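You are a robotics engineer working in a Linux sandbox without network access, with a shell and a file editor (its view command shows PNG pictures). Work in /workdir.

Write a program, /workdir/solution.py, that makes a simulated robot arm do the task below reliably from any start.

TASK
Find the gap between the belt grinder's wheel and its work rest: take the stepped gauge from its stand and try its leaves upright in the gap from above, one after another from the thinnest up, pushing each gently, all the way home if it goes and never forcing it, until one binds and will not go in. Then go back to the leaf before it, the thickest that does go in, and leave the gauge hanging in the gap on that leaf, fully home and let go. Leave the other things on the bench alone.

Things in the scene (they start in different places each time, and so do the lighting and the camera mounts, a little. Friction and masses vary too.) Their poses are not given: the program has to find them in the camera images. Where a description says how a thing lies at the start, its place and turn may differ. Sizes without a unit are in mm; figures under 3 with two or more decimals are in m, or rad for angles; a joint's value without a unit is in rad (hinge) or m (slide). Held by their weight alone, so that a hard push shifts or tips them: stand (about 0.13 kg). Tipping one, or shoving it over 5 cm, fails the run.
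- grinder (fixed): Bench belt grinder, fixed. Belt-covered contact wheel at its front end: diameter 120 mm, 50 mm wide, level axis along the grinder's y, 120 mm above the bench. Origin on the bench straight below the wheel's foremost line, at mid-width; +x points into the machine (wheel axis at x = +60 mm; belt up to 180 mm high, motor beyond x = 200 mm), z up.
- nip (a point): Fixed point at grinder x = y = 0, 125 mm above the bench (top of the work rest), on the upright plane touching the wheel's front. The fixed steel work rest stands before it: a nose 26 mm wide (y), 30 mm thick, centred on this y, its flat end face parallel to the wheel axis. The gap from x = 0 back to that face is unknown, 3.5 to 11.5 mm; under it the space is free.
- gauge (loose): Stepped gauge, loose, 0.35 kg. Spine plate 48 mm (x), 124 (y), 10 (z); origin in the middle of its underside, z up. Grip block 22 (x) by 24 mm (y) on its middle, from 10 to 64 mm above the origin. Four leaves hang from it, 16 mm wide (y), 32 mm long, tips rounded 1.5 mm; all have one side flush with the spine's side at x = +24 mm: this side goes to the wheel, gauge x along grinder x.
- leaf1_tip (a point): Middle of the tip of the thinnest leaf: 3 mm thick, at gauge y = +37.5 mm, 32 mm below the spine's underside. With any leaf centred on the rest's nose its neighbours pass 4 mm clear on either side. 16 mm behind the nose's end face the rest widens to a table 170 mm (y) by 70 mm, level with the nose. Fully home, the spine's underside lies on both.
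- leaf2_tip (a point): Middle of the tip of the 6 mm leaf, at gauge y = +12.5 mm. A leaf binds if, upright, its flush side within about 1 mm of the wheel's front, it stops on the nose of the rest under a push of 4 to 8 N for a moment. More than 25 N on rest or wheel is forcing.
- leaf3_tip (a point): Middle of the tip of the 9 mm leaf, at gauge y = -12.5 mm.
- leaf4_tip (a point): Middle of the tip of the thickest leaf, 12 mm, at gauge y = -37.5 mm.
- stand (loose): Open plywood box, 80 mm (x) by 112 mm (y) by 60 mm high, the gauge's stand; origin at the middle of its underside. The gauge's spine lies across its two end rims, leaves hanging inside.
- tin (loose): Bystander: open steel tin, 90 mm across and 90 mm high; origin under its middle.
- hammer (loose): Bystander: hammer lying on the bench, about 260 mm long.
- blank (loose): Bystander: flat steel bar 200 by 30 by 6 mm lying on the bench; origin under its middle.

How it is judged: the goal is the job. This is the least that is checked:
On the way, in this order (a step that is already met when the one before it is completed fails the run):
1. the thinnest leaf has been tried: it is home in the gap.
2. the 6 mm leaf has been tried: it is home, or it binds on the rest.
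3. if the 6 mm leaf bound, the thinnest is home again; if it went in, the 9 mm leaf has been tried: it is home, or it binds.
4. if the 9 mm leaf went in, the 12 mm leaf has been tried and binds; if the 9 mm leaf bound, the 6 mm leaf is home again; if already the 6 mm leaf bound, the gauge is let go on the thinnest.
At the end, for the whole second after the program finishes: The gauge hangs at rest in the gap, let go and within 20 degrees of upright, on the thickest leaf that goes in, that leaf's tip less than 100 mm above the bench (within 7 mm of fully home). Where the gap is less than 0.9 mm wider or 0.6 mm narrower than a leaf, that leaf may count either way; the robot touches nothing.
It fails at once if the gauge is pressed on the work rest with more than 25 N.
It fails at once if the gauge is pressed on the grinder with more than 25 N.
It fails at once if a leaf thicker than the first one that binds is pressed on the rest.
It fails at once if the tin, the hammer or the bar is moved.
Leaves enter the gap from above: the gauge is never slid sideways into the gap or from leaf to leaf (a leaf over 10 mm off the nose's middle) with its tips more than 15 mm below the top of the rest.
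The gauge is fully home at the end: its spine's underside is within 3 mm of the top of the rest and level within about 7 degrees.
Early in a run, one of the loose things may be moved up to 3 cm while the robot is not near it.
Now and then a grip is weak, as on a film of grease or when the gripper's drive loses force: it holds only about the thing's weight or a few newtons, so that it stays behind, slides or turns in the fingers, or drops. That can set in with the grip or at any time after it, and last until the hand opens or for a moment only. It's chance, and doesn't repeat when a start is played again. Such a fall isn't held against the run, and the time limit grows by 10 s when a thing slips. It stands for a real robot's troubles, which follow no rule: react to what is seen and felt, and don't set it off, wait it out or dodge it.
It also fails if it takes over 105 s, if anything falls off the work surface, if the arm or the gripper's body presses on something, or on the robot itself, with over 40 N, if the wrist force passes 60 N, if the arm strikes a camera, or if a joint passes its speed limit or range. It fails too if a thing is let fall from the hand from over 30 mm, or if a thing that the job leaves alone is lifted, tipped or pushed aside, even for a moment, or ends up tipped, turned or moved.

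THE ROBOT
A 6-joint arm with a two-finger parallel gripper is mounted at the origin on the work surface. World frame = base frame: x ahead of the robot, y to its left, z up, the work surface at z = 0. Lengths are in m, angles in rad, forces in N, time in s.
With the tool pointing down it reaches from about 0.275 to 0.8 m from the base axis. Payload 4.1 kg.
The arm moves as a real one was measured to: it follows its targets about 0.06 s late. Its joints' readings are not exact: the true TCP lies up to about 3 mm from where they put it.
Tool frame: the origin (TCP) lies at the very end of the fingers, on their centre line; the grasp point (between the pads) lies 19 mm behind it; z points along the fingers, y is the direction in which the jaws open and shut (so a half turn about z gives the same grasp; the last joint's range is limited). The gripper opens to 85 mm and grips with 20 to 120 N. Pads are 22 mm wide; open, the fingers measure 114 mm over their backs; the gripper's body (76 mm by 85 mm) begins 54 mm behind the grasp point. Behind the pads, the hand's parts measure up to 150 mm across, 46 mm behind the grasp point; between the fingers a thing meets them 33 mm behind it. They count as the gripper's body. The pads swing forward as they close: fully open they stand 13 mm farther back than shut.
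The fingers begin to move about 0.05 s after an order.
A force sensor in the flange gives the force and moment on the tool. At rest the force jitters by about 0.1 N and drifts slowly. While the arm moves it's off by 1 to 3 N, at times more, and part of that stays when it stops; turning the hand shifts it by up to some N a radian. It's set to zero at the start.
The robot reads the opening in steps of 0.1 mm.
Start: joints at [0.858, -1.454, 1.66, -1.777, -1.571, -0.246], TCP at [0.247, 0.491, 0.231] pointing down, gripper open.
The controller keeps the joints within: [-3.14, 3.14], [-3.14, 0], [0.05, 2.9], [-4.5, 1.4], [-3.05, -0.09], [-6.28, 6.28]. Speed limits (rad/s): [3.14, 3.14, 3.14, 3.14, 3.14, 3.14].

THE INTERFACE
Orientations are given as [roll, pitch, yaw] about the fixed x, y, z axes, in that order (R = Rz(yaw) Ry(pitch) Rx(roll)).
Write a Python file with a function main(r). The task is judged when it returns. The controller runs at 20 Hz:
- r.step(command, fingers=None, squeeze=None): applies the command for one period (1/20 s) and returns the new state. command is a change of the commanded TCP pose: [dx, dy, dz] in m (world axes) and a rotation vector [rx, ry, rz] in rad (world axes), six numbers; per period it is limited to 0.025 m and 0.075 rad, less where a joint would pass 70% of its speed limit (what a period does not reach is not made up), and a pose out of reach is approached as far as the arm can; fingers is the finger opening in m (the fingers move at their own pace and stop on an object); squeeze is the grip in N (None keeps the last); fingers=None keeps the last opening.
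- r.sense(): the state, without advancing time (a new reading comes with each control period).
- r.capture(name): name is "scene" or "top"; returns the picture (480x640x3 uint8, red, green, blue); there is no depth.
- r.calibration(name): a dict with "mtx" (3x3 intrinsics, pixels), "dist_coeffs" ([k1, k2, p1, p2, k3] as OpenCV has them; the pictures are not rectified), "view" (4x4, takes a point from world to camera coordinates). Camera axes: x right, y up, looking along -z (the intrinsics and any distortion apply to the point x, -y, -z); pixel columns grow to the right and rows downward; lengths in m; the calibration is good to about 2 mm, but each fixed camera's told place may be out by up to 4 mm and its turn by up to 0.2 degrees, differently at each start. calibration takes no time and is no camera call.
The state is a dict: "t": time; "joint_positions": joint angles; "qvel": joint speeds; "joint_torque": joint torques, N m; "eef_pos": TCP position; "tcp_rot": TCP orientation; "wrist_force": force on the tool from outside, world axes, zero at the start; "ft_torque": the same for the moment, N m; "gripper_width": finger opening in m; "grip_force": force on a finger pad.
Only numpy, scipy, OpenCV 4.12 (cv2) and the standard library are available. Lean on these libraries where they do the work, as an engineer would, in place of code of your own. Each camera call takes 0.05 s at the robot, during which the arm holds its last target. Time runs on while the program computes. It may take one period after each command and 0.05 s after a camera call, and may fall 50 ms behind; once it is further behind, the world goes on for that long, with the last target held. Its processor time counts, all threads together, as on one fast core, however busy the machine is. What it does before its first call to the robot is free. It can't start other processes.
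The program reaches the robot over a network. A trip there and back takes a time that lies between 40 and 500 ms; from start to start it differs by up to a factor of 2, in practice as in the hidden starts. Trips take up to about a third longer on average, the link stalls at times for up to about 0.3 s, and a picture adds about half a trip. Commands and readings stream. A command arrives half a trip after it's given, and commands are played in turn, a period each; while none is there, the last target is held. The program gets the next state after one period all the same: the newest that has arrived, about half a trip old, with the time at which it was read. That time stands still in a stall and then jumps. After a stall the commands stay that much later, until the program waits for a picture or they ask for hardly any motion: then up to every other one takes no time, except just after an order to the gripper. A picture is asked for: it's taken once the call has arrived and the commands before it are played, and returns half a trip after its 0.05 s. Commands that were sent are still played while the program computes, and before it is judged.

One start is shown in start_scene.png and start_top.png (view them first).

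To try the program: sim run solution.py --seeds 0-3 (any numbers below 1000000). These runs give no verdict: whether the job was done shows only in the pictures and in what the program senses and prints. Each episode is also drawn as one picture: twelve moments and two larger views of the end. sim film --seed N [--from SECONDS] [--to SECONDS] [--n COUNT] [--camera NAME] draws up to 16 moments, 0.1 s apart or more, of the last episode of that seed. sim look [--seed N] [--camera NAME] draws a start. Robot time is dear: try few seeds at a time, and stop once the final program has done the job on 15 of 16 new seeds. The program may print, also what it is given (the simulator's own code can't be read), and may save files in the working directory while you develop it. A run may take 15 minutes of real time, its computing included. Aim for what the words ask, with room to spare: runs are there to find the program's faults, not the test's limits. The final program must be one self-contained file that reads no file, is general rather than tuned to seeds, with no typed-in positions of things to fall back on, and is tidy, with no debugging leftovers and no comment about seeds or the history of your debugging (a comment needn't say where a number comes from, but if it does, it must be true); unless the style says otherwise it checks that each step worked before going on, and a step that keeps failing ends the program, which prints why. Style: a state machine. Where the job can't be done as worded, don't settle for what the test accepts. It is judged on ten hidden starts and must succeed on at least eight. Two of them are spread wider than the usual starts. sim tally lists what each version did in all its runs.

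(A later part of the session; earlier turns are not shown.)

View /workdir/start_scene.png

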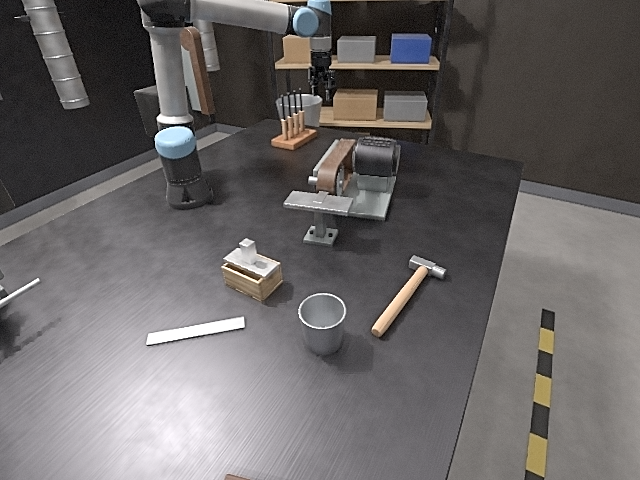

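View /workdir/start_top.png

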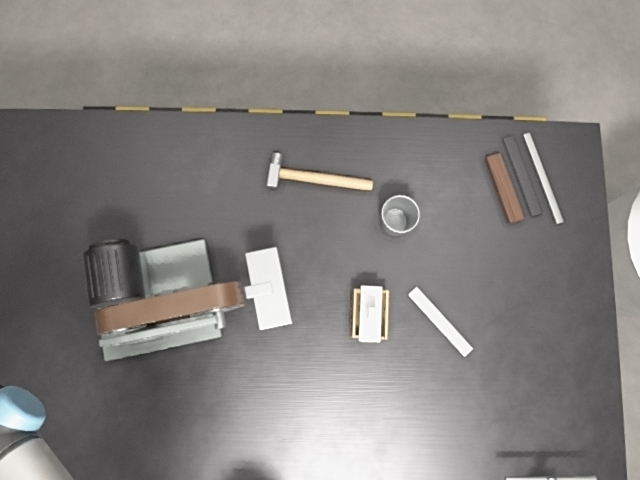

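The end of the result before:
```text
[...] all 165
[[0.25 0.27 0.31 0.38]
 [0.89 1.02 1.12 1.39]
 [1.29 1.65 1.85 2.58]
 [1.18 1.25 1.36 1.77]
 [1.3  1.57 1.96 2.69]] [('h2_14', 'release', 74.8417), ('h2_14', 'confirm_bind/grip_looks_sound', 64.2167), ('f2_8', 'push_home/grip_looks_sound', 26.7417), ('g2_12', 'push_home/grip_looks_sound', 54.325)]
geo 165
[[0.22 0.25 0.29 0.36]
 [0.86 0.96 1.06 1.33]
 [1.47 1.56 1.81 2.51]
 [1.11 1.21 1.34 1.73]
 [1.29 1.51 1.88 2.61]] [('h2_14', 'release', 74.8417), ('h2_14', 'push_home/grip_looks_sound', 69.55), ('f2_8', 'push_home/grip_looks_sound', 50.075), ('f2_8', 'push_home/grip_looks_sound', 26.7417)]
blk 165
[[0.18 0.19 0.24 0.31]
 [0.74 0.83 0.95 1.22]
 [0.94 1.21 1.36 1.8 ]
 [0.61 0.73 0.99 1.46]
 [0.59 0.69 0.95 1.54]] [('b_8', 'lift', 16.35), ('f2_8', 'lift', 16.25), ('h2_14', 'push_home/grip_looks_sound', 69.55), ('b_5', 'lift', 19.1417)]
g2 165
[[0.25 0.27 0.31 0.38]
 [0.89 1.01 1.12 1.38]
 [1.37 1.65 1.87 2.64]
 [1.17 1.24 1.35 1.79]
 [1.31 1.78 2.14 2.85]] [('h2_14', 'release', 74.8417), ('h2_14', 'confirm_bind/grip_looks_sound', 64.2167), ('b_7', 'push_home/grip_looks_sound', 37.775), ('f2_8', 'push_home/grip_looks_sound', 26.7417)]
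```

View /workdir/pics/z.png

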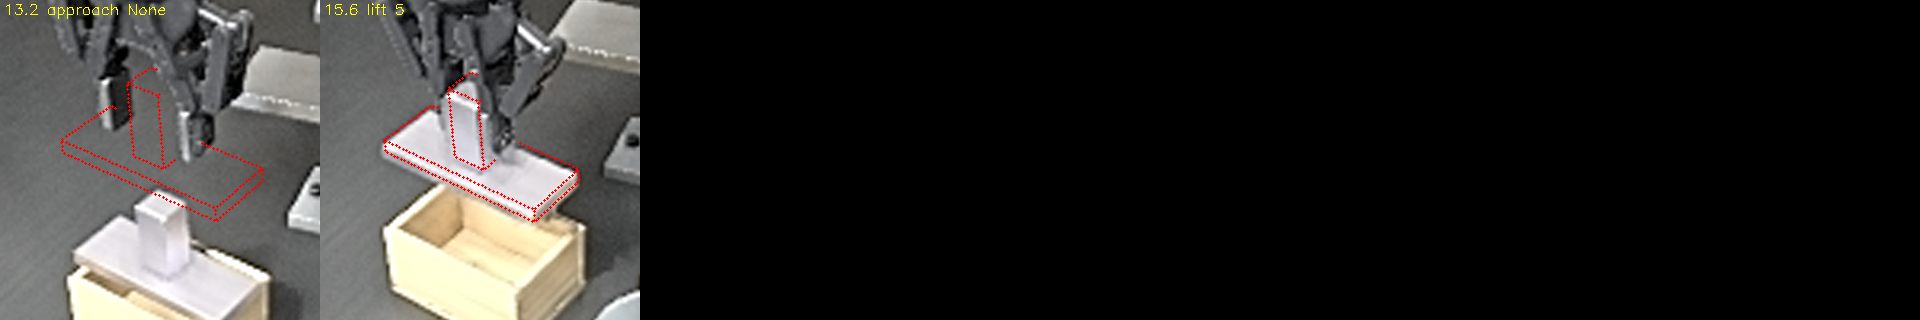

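```bash
cd /workdir; PYTHONPATH=dev python3 - <<'E'
from ed import *
between("def seen_drop","def comb_contrast",'''def drop_alignments(view, T, drops):
    """How well the gauge fits the picture at each of these distances below pose T."""
    outline = Outline(view, T, [SPINE, BLOCK], FINGERS)
    aside = np.cross(T[:3, 3] - view.eye, Z)
    sides = np.outer(np.arange(-4, 5, 2) * MM, aside / np.linalg.norm(aside))
    return np.array([max(outline.alignment(pose(side - drop * Z) @ T) for side in sides)
                     for drop in drops])


def seen_drop(view, T):
    """How far below pose T the gauge appears: 0 if it is in place, None if it is not to be seen."""
    drops = np.arange(-13, 45, 1.5) * MM
    scores = drop_alignments(view, T, drops)
    if scores.max() < MIN_ALIGNMENT:
        return None
    in_place = scores[np.abs(drops) < VISIBLE_DROP].max()
    return drops[scores.argmax()] if scores.max() > 1.08 * in_place else 0.0


''')
rep("VISIBLE_DROP = 4 * MM","VISIBLE_DROP = 6 * MM")
rep("""        arm.shift(LIFT_HEIGHT * Z, acc""","""        offsets = np.arange(-6, 6.1, 0.5) * MM      # it cannot have slid yet: zero the camera on it
        scores = drop_alignments(arm.look("scene"), self.gauge_in_scene(), offsets)
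        self.scene_error = self.scene_error - offsets[scores.argmax()] * Z
        arm.shift(LIFT_HEIGHT * Z, acc""")
rep("        rubbed = False\n","        rubbed, hurry = False, 0.0\n")
rep("self.sink(speed, lead) and","self.sink(speed, lead + hurry) and")
rep("""                    lead = push / ARM_STIFFNESS
""","""                    lead = push / ARM_STIFFNESS
                if self.tip_height() < -2 * TIP_RADIUS:     # from here the force rises only slowly
                    hurry = max(push - force, 0) / ARM_STIFFNESS
""")
rep('arm.state["t"] + 15','arm.state["t"] + PUSH_TIME'); rep('arm.state["t"] + 25','arm.state["t"] + PUSH_TIME')
rep("MAX_FAILURES = 4 ","PUSH_TIME = 25                  # the longest that one push may take\nMAX_FAILURES = 4 ")
rep("HOVER_HEIGHT = 8 * MM","HOVER_HEIGHT = 10 * MM")
rep("self.doubt = 6 * MM","self.doubt = VISIBLE_DROP + 2 * MM")
rep("HOVER_HEIGHT + self.doubt\n","HOVER_HEIGHT + self.doubt / 2\n")
rep("(self.drop + 6 * MM)","(self.drop + VISIBLE_DROP + 2 * MM)")
rep("self.doubt = 4.5 * MM           #","self.doubt = VISIBLE_DROP + MM  #")
rep("if rubbed else -self.doubt)","if rubbed else -2 * TIP_RADIUS)")
rep("self.lower(HOME_HEIGHT - self.doubt, free_above","self.lower(HOME_HEIGHT - HOME_TOLERANCE, free_above")
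save()
E
python3 - <<'E'
import pickle,numpy as np,itertools
ds=np.arange(-55,45,1.5)
for k,g in itertools.groupby(pickle.load(open('/workdir/dev/al.pkl','rb')),lambda o:o[0]): print(k,[float(ds[o[3][0].max(1).argmax()]) for o in g])
E
sim run solution.py --seeds 1012-1014 | sed 's/(forces smoothed.*limit)//' | grep -v drawn
```

```text
b_3 [2.0, 2.0, 3.5, -1.0, -2.5, 2.0, 3.5, 2.0, 2.0, 2.0, 2.0, 2.0, -2.5]
b_4 [0.5, 0.5, -2.5, -2.5, -2.5, -2.5, -2.5, -4.0, -2.5, -2.5, -4.0]
b_5 [-1.0, 0.5, 0.5, 0.5, 0.5, 0.5, 0.5, 0.5, 0.5, -1.0, -1.0, 0.5, -1.0]
b_6 [2.0, 0.5, -1.0, -1.0, -1.0, -2.5, -2.5, -1.0, -2.5]
b_7 [2.0, 2.0, 2.0, 0.5, -1.0, -1.0, -2.5, -1.0, 2.0, 0.5, -1.0, -1.0, -2.5]
b_8 [0.5, 0.5, -1.0, 0.5, -1.0, -1.0, -1.0, -1.0, -1.0]
f1_6 [2.0, 0.5, 3.5, 2.0, 2.0, 0.5, 0.5, 0.5, 0.5, -2.5, -2.5, -2.5, -2.5, -1.0, -2.5]
f2_8 [0.5, 0.5, -1.0, -1.0, -1.0, -1.0, -1.0, -1.0, -1.0, -2.5]
f3_6 [2.0, 0.5, 0.5, -1.0, 0.5, -2.5, -2.5, -2.5, -2.5, -2.5, -4.0]
g1_10 [-1.0, -1.0]
g1_9 [-1.0, -1.0]
g2_11 [-4.0]
g2_12 [-1.0, -1.0, -1.0, 0.5, -1.0, 0.5, -1.0, 2.0, 0.5, 2.0, -1.0, -4.0]
h1_13 [2.0, 2.0, 2.0, 3.5, 3.5, 2.0, 2.0, 3.5, 2.0, 2.0, 3.5, 2.0, 3.5]
h2_14 [3.5, 3.5, 3.5, -1.0, 0.5, -1.0, -1.0, 0.5, -1.0, -1.0, -1.0, -2.5]
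h3_15 [2.0, 2.0, 0.5, -2.5, -2.5, -2.5, -2.5, -2.5, 0.5, -2.5, -4.0]
i1_1012 [5.0]
i2_1014 [0.5, 2.0, 0.5, 0.5, 0.5, -1.0, 2.0]
seed 1012: ran (60.12 s, 0.38 s of it while the program computed)
  peaks : {'wrist_N': 16.93, 'joint_speed': 0.5}
  printed:
      30.0 s  the 3 mm leaf is home
      40.7 s  the 6 mm leaf is home
      48.5 s  the 9 mm leaf binds under 4.8 N
      57.3 s  the 6 mm leaf is home
      58.8 s  done: the gauge hangs on the 6 mm leaf
seed 1013: ran (63.66 s, 0.42 s of it while the program computed)
  peaks : {'wrist_N': 16.73, 'joint_speed': 0.56}
  printed:
      35.6 s  the 3 mm leaf is home
      49.7 s  the 6 mm leaf binds under 5.9 N
      60.6 s  the 3 mm leaf is home
      62.3 s  done: the gauge hangs on the 3 mm leaf
seed 1014: ran (78.25 s, 0.55 s of it while the program computed)
  peaks : {'wrist_N': 22.12, 'joint_speed': 0.52}
  printed:
      33.8 s  the 3 mm leaf is home
      54.2 s  the 6 mm leaf is home
      61.0 s  the 9 mm leaf binds under 5.8 N
      75.3 s  the 6 mm leaf is home
      76.9 s  done: the gauge hangs on the 6 mm leaf
3 run
```

```bash
cd /workdir; PYTHONPATH=dev python3 - <<'E'
from ed import *
between("        offsets = np.arange(-6, 6.1","        arm.shift(LIFT_HEIGHT","")
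between("def drop_alignments","    if scores.max() < MIN_AL",'''def seen_drop(view, T):
    """How far below pose T the gauge appears: 0 if it is in place, None if it is not to be seen."""
    outline = Outline(view, T, [SPINE, BLOCK], FINGERS)
    aside = np.cross(T[:3, 3] - view.eye, Z)
    sides = np.outer(np.arange(-4, 5, 2) * MM, aside / np.linalg.norm(aside))
    drops = np.arange(-13, 45, 1.5) * MM
    scores = np.array([max(outline.alignment(pose(side - drop * Z) @ T) for side in sides)
                       for drop in drops])
''')
save()
E
sed -i 's/\[bfgh\]/[bfhi]/' dev/th3.py; python3 dev/th3.py
sim run solution.py --seeds 2000-2007 | sed 's/(forces smoothed.*limit)//' | grep -v -e drawn -e printed
```

```text
data/f2_8.pkl withdraw/grip_looks_sound 32.1417 0.038
data/h2_14.pkl lift 17.35 0.011
138 [0.5        0.60294118 0.99264706] [ 0.   0.   0.   0.   0.   0.   0.  27.7  0.   0.   0.   0.   0.   0.
  0.   0. ]
seed 2000: ran (64.99 s, 0.71 s of it while the program computed)
  peaks : {'wrist_N': 21.47, 'joint_speed': 0.47}
      33.6 s  the 3 mm leaf is home
      45.2 s  the 6 mm leaf is home
      52.2 s  the 9 mm leaf binds under 6.0 N
      62.0 s  the 6 mm leaf is home
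      63.5 s  done: the gauge hangs on the 6 mm leaf
seed 2001: ran (73.88 s, 0.76 s of it while the program computed)
  peaks : {'wrist_N': 16.51, 'joint_speed': 0.48}
      16.0 s  approach: the gauge has been moved; going to look_again
      40.6 s  the 3 mm leaf is home
      52.2 s  the 6 mm leaf is home
      60.8 s  the 9 mm leaf binds under 6.0 N
      70.9 s  the 6 mm leaf is home
      72.5 s  done: the gauge hangs on the 6 mm leaf
seed 2002: ran (65.44 s, 0.7 s of it while the program computed)
  peaks : {'wrist_N': 21.22, 'joint_speed': 0.49}
      30.3 s  the 3 mm leaf is home
      44.1 s  the 6 mm leaf is home
      50.6 s  the 9 mm leaf binds under 5.4 N
      62.6 s  the 6 mm leaf is home
      64.0 s  done: the gauge hangs on the 6 mm leaf
seed 2003: ran (50.02 s, 0.72 s of it while the program computed)
  peaks : {'wrist_N': 17.17, 'joint_speed': 0.49}
      31.2 s  the 3 mm leaf is home
      37.9 s  the 6 mm leaf binds under 5.2 N
      47.1 s  the 3 mm leaf is home
      48.6 s  done: the gauge hangs on the 3 mm leaf
seed 2004: ran (65.58 s, 0.63 s of it while the program computed)
  peaks : {'wrist_N': 17.67, 'joint_speed': 0.53}
      33.4 s  the 3 mm leaf is home
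      44.8 s  the 6 mm leaf is home
      52.8 s  the 9 mm leaf binds under 5.1 N
      62.6 s  the 6 mm leaf is home
      64.2 s  done: the gauge hangs on the 6 mm leaf
seed 2005: ran (76.31 s, 0.58 s of it while the program computed)
  peaks : {'wrist_N': 16.55, 'joint_speed': 0.6}
      33.1 s  the 3 mm leaf is home
      44.0 s  the 6 mm leaf is home
      55.0 s  the 9 mm leaf is home
      64.4 s  the 12 mm leaf binds under 5.2 N
      73.5 s  the 9 mm leaf is home
      74.9 s  done: the gauge hangs on the 9 mm leaf
seed 2006: ran (83.71 s, 0.47 s of it while the program computed)
  peaks : {'wrist_N': 17.79, 'joint_speed': 0.48}
      32.6 s  the 3 mm leaf is home
      44.2 s  the 6 mm leaf is home
      58.9 s  the 9 mm leaf is home
      68.0 s  the 12 mm leaf binds under 5.1 N
      80.7 s  the 9 mm leaf is home
      82.3 s  done: the gauge hangs on the 9 mm leaf
seed 2007: ran (76.34 s, 0.63 s of it while the program computed)
  peaks : {'wrist_N': 20.83, 'joint_speed': 0.53}
      30.6 s  the 3 mm leaf is home
      41.2 s  the 6 mm leaf is home
      55.5 s  the 9 mm leaf is home
      62.0 s  the 12 mm leaf binds under 5.1 N
      73.5 s  the 9 mm leaf is home
      75.0 s  done: the gauge hangs on the 9 mm leaf
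8 run
```

```bash
cd /workdir; sim run solution.py --seeds 2008-2015 | sed 's/(forces smoothed.*limit)//' | grep -v -e drawn -e printed; python3 -c "
import cv2,glob,numpy as np
t=[cv2.resize(cv2.imread(glob.glob(f'pics/film_*_{s}.png')[-1])[755:1035,740:1060],None,fx=1.55,fy=1.55,interpolation=cv2.INTER_CUBIC) for s in range(2000,2016)]
cv2.imwrite('pics/end0.png',np.vstack([np.hstack(t[i:i+4]) for i in range(0,16,4)]))
"; sim tally | tail -30; sed -n 1,20p solution.py
```

View /workdir/pics/end0.png

```text
seed 2008: ran (80.63 s, 0.49 s of it while the program computed)
  peaks : {'wrist_N': 17.65, 'joint_speed': 0.59}
      37.1 s  the 3 mm leaf is home
      48.8 s  the 6 mm leaf is home
      60.3 s  the 9 mm leaf is home
      67.6 s  the 12 mm leaf binds under 5.3 N
      77.6 s  the 9 mm leaf is home
      79.2 s  done: the gauge hangs on the 9 mm leaf
seed 2009: ran (64.15 s, 0.65 s of it while the program computed)
  peaks : {'wrist_N': 21.11, 'joint_speed': 0.56}
      31.4 s  the 3 mm leaf is home
      42.2 s  the 6 mm leaf is home
      52.2 s  the 9 mm leaf binds under 6.5 N
      61.3 s  the 6 mm leaf is home
      62.8 s  done: the gauge hangs on the 6 mm leaf
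seed 2010: ran (65.02 s, 0.54 s of it while the program computed)
  peaks : {'wrist_N': 18.34, 'joint_speed': 0.59}
      22.6 s  feel_wheel: the gauge does not meet the wheel firmly; going to seat
      43.0 s  the 3 mm leaf is home
      52.7 s  the 6 mm leaf binds under 5.4 N
      62.1 s  the 3 mm leaf is home
      63.6 s  done: the gauge hangs on the 3 mm leaf
seed 2011: ran (65.72 s, 0.49 s of it while the program computed)
  peaks : {'wrist_N': 19.84, 'joint_speed': 0.45}
      33.2 s  the 3 mm leaf is home
      44.3 s  the 6 mm leaf is home
      50.9 s  the 9 mm leaf binds under 5.9 N
      62.8 s  the 6 mm leaf is home
      64.3 s  done: the gauge hangs on the 6 mm leaf
seed 2012: ran (54.08 s, 0.4 s of it while the program computed)
  peaks : {'wrist_N': 22.64, 'joint_speed': 0.44}
      33.8 s  the 3 mm leaf is home
      41.5 s  the 6 mm leaf binds under 6.4 N
      51.1 s  the 3 mm leaf is home
      52.6 s  done: the gauge hangs on the 3 mm leaf
seed 2013: ran (54.01 s, 0.62 s of it while the program computed)
  peaks : {'wrist_N': 17.31, 'joint_speed': 0.59}
      32.4 s  the 3 mm leaf is home
      41.3 s  the 6 mm leaf binds under 4.9 N
      51.1 s  the 3 mm leaf is home
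      52.6 s  done: the gauge hangs on the 3 mm leaf
seed 2014: ran (51.24 s, 0.49 s of it while the program computed)
  peaks : {'wrist_N': 19.94, 'joint_speed': 0.54}
      31.7 s  the 3 mm leaf is home
      39.4 s  the 6 mm leaf binds under 5.5 N
      48.4 s  the 3 mm leaf is home
      49.9 s  done: the gauge hangs on the 3 mm leaf
seed 2015: ran (79.38 s, 0.64 s of it while the program computed)
  peaks : {'wrist_N': 19.18, 'joint_speed': 0.47}
      35.7 s  the 3 mm leaf is home
      47.4 s  the 6 mm leaf is home
      59.1 s  the 9 mm leaf is home
      66.2 s  the 12 mm leaf binds under 5.8 N
      76.4 s  the 9 mm leaf is home
      78.0 s  done: the gauge hangs on the 9 mm leaf
8 run
versions 1-6: 27 runs
version 7, dev/f2.py: 1 runs, on seeds 8; peak wrist force 18 N, highest fall 4 mm, largest shift of a thing to be left alone 0 mm
version 8, dev/f3.py: 1 runs, on seeds 6; peak wrist force 18 N, highest fall 0 mm, largest shift of a thing to be left alone 0 mm
version 9, dev/g1.py: 2 runs, on seeds 9-10; peak wrist force 22 N, highest fall 120 mm, largest shift of a thing to be left alone 2 mm
version 10, dev/g2.py: 2 runs, on seeds 11-12; peak wrist force 22 N, highest fall 106 mm, largest shift of a thing to be left alone 1 mm
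version 11, dev/h1.py: 1 runs, on seeds 13; peak wrist force 18 N, highest fall 8 mm, largest shift of a thing to be left alone 0 mm
version 12, dev/h2.py: 1 runs, on seeds 14; peak wrist force 18 N, highest fall 0 mm, largest shift of a thing to be left alone 0 mm
version 13, dev/h3.py: 1 runs, on seeds 15; peak wrist force 23 N, highest fall 23 mm, largest shift of a thing to be left alone 0 mm
version 14, solution.py: 16 runs, on seeds 1000-1015; peak wrist force 22 N, highest fall 0 mm, largest shift of a thing to be left alone 0 mm
version 15, dev/i1.py: 1 runs, on seeds 1012; peak wrist force 17 N, highest fall 0 mm, largest shift of a thing to be left alone 0 mm
version 16, dev/i2.py: 1 runs, on seeds 1014; peak wrist force 21 N, highest fall 0 mm, largest shift of a thing to be left alone 0 mm
version 17, solution.py: 3 runs, on seeds 1012-1014; peak wrist force 22 N, highest fall 0 mm, largest shift of a thing to be left alone 0 mm
version 18, solution.py as it stands: 16 runs, on seeds 2000-2015; peak wrist force 23 N, highest fall 1 mm, largest shift of a thing to be left alone 0 mm
"""Measure the gap of a belt grinder's work rest with a stepped gauge.

The cameras place the rest and the gauge to about a centimetre; touch refines
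that. The fingertips find two edges of the rest's table, and each leaf finds the
wheel before it is lowered, which also shows whether the grip is still sound.
A gauge that has slipped is set down, in the gap or on its stand, and gripped anew.

Job is the state machine: each state is a method that returns the next state.
"""
from collections import Counter, deque

import cv2
import numpy as np
from scipy.linalg import null_space
from scipy.optimize import brute, minimize
from scipy.spatial.transform import Rotation

MM = 1e-3
X, Y, Z = np.eye(3)
```

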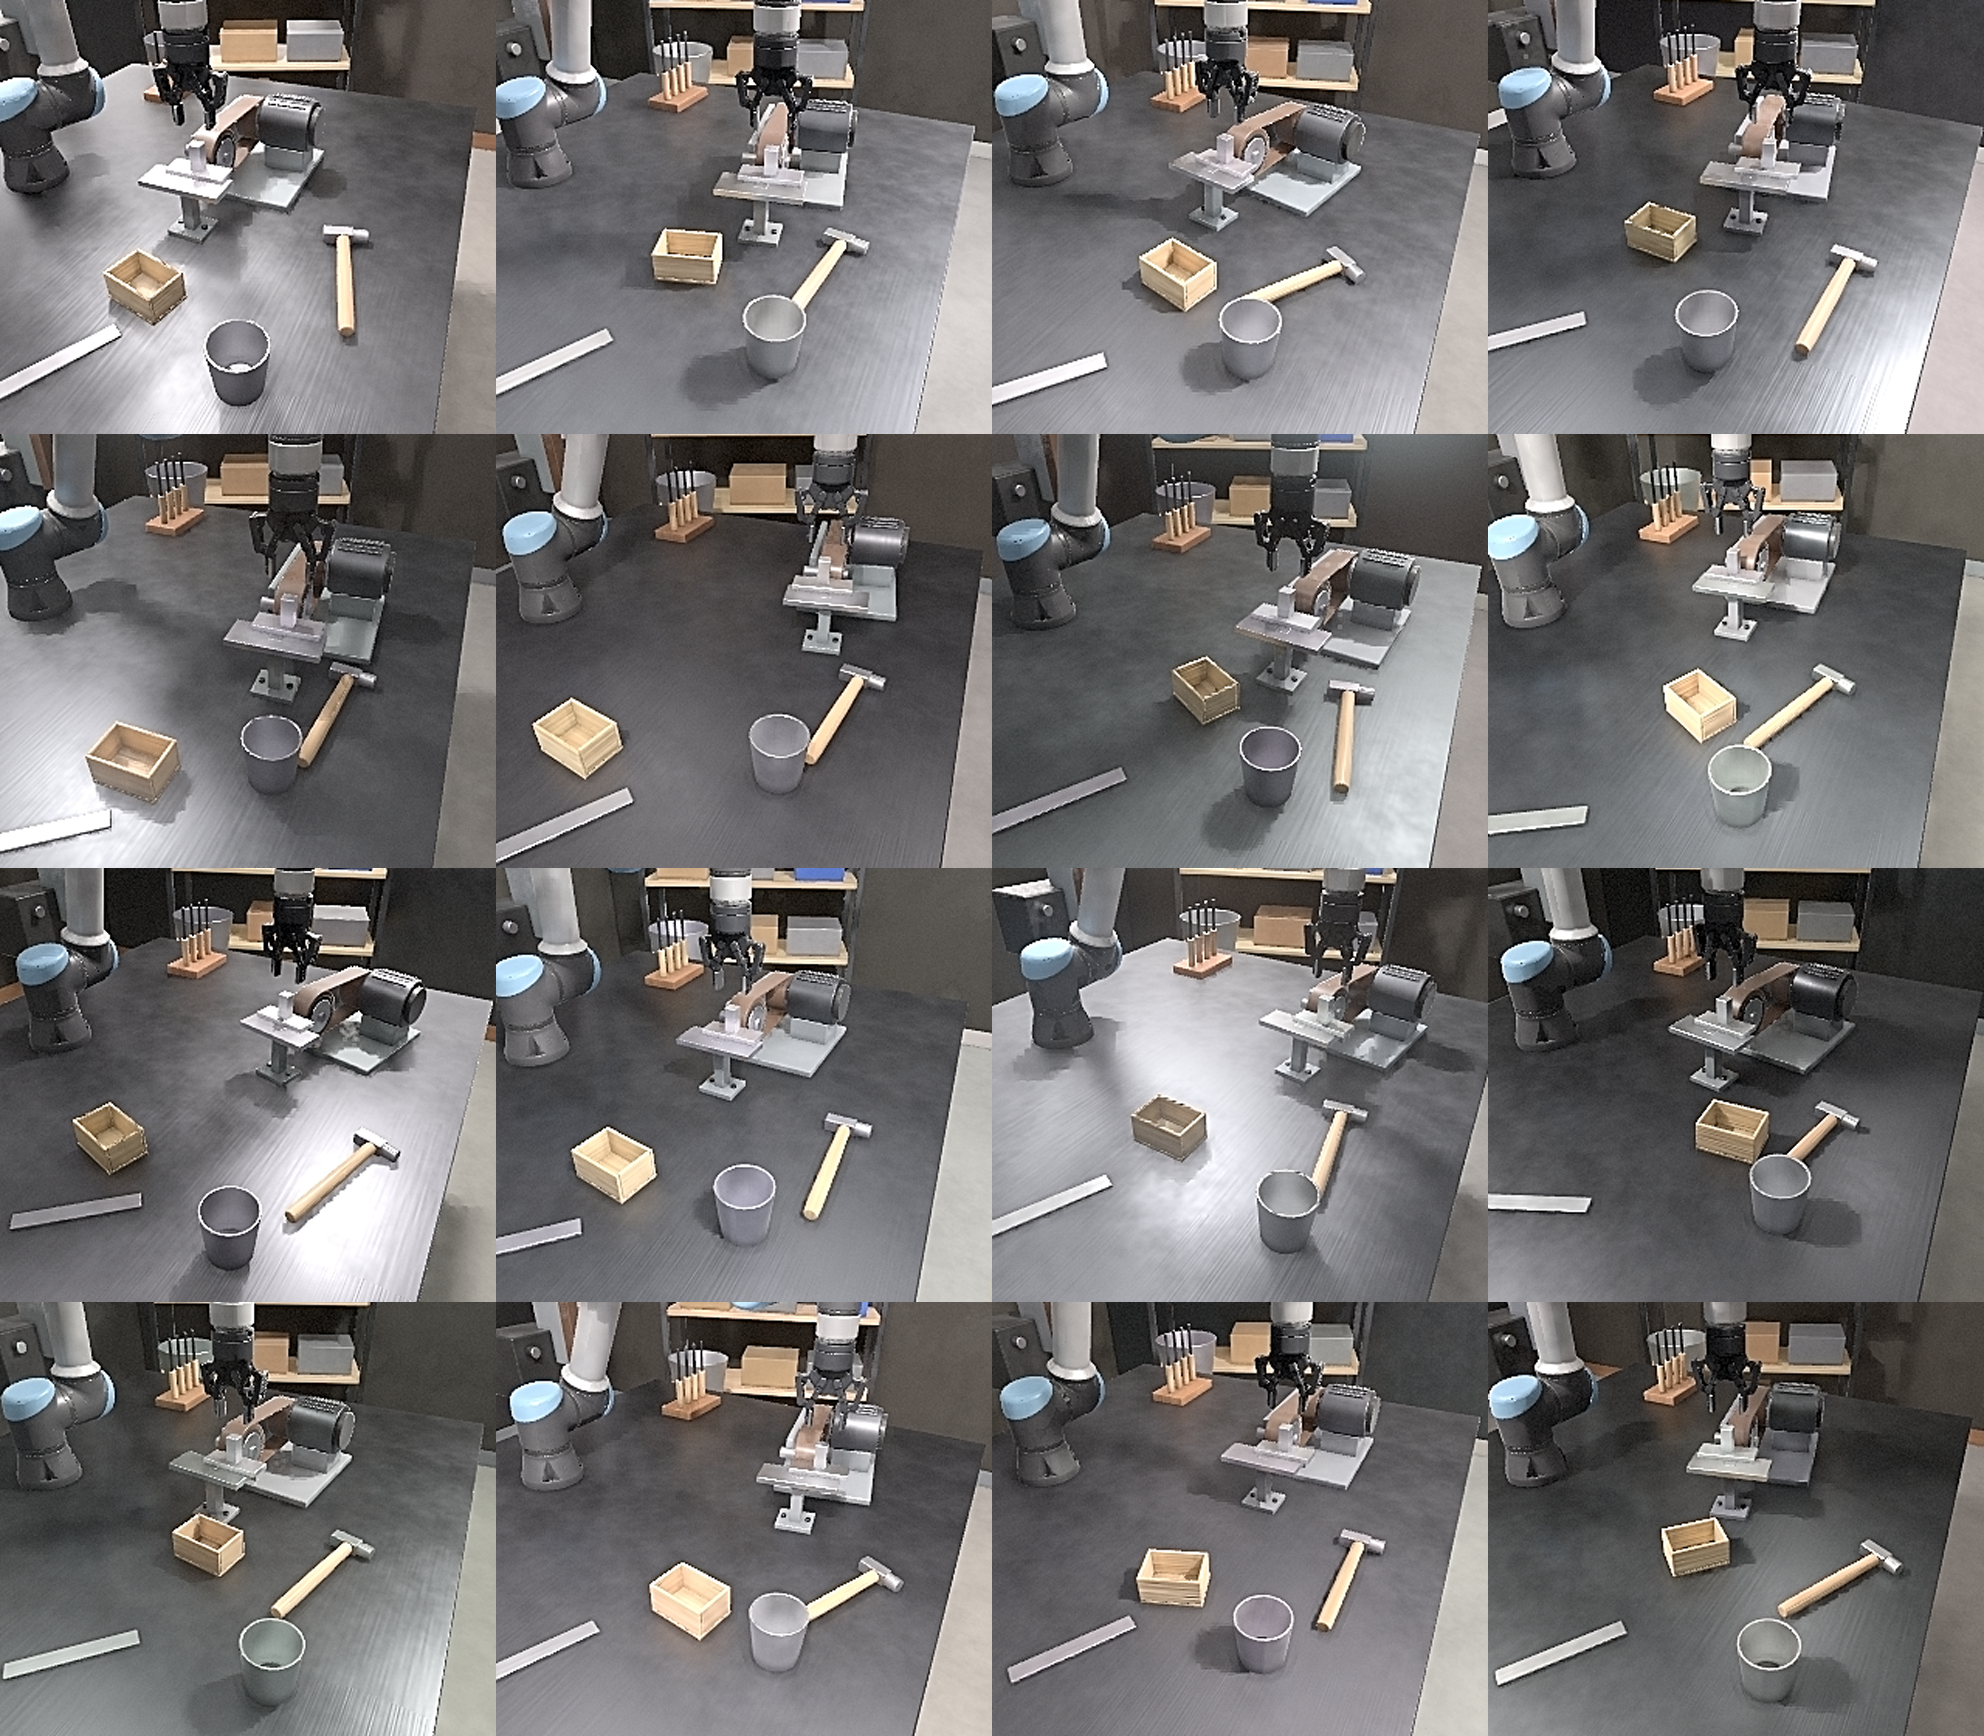

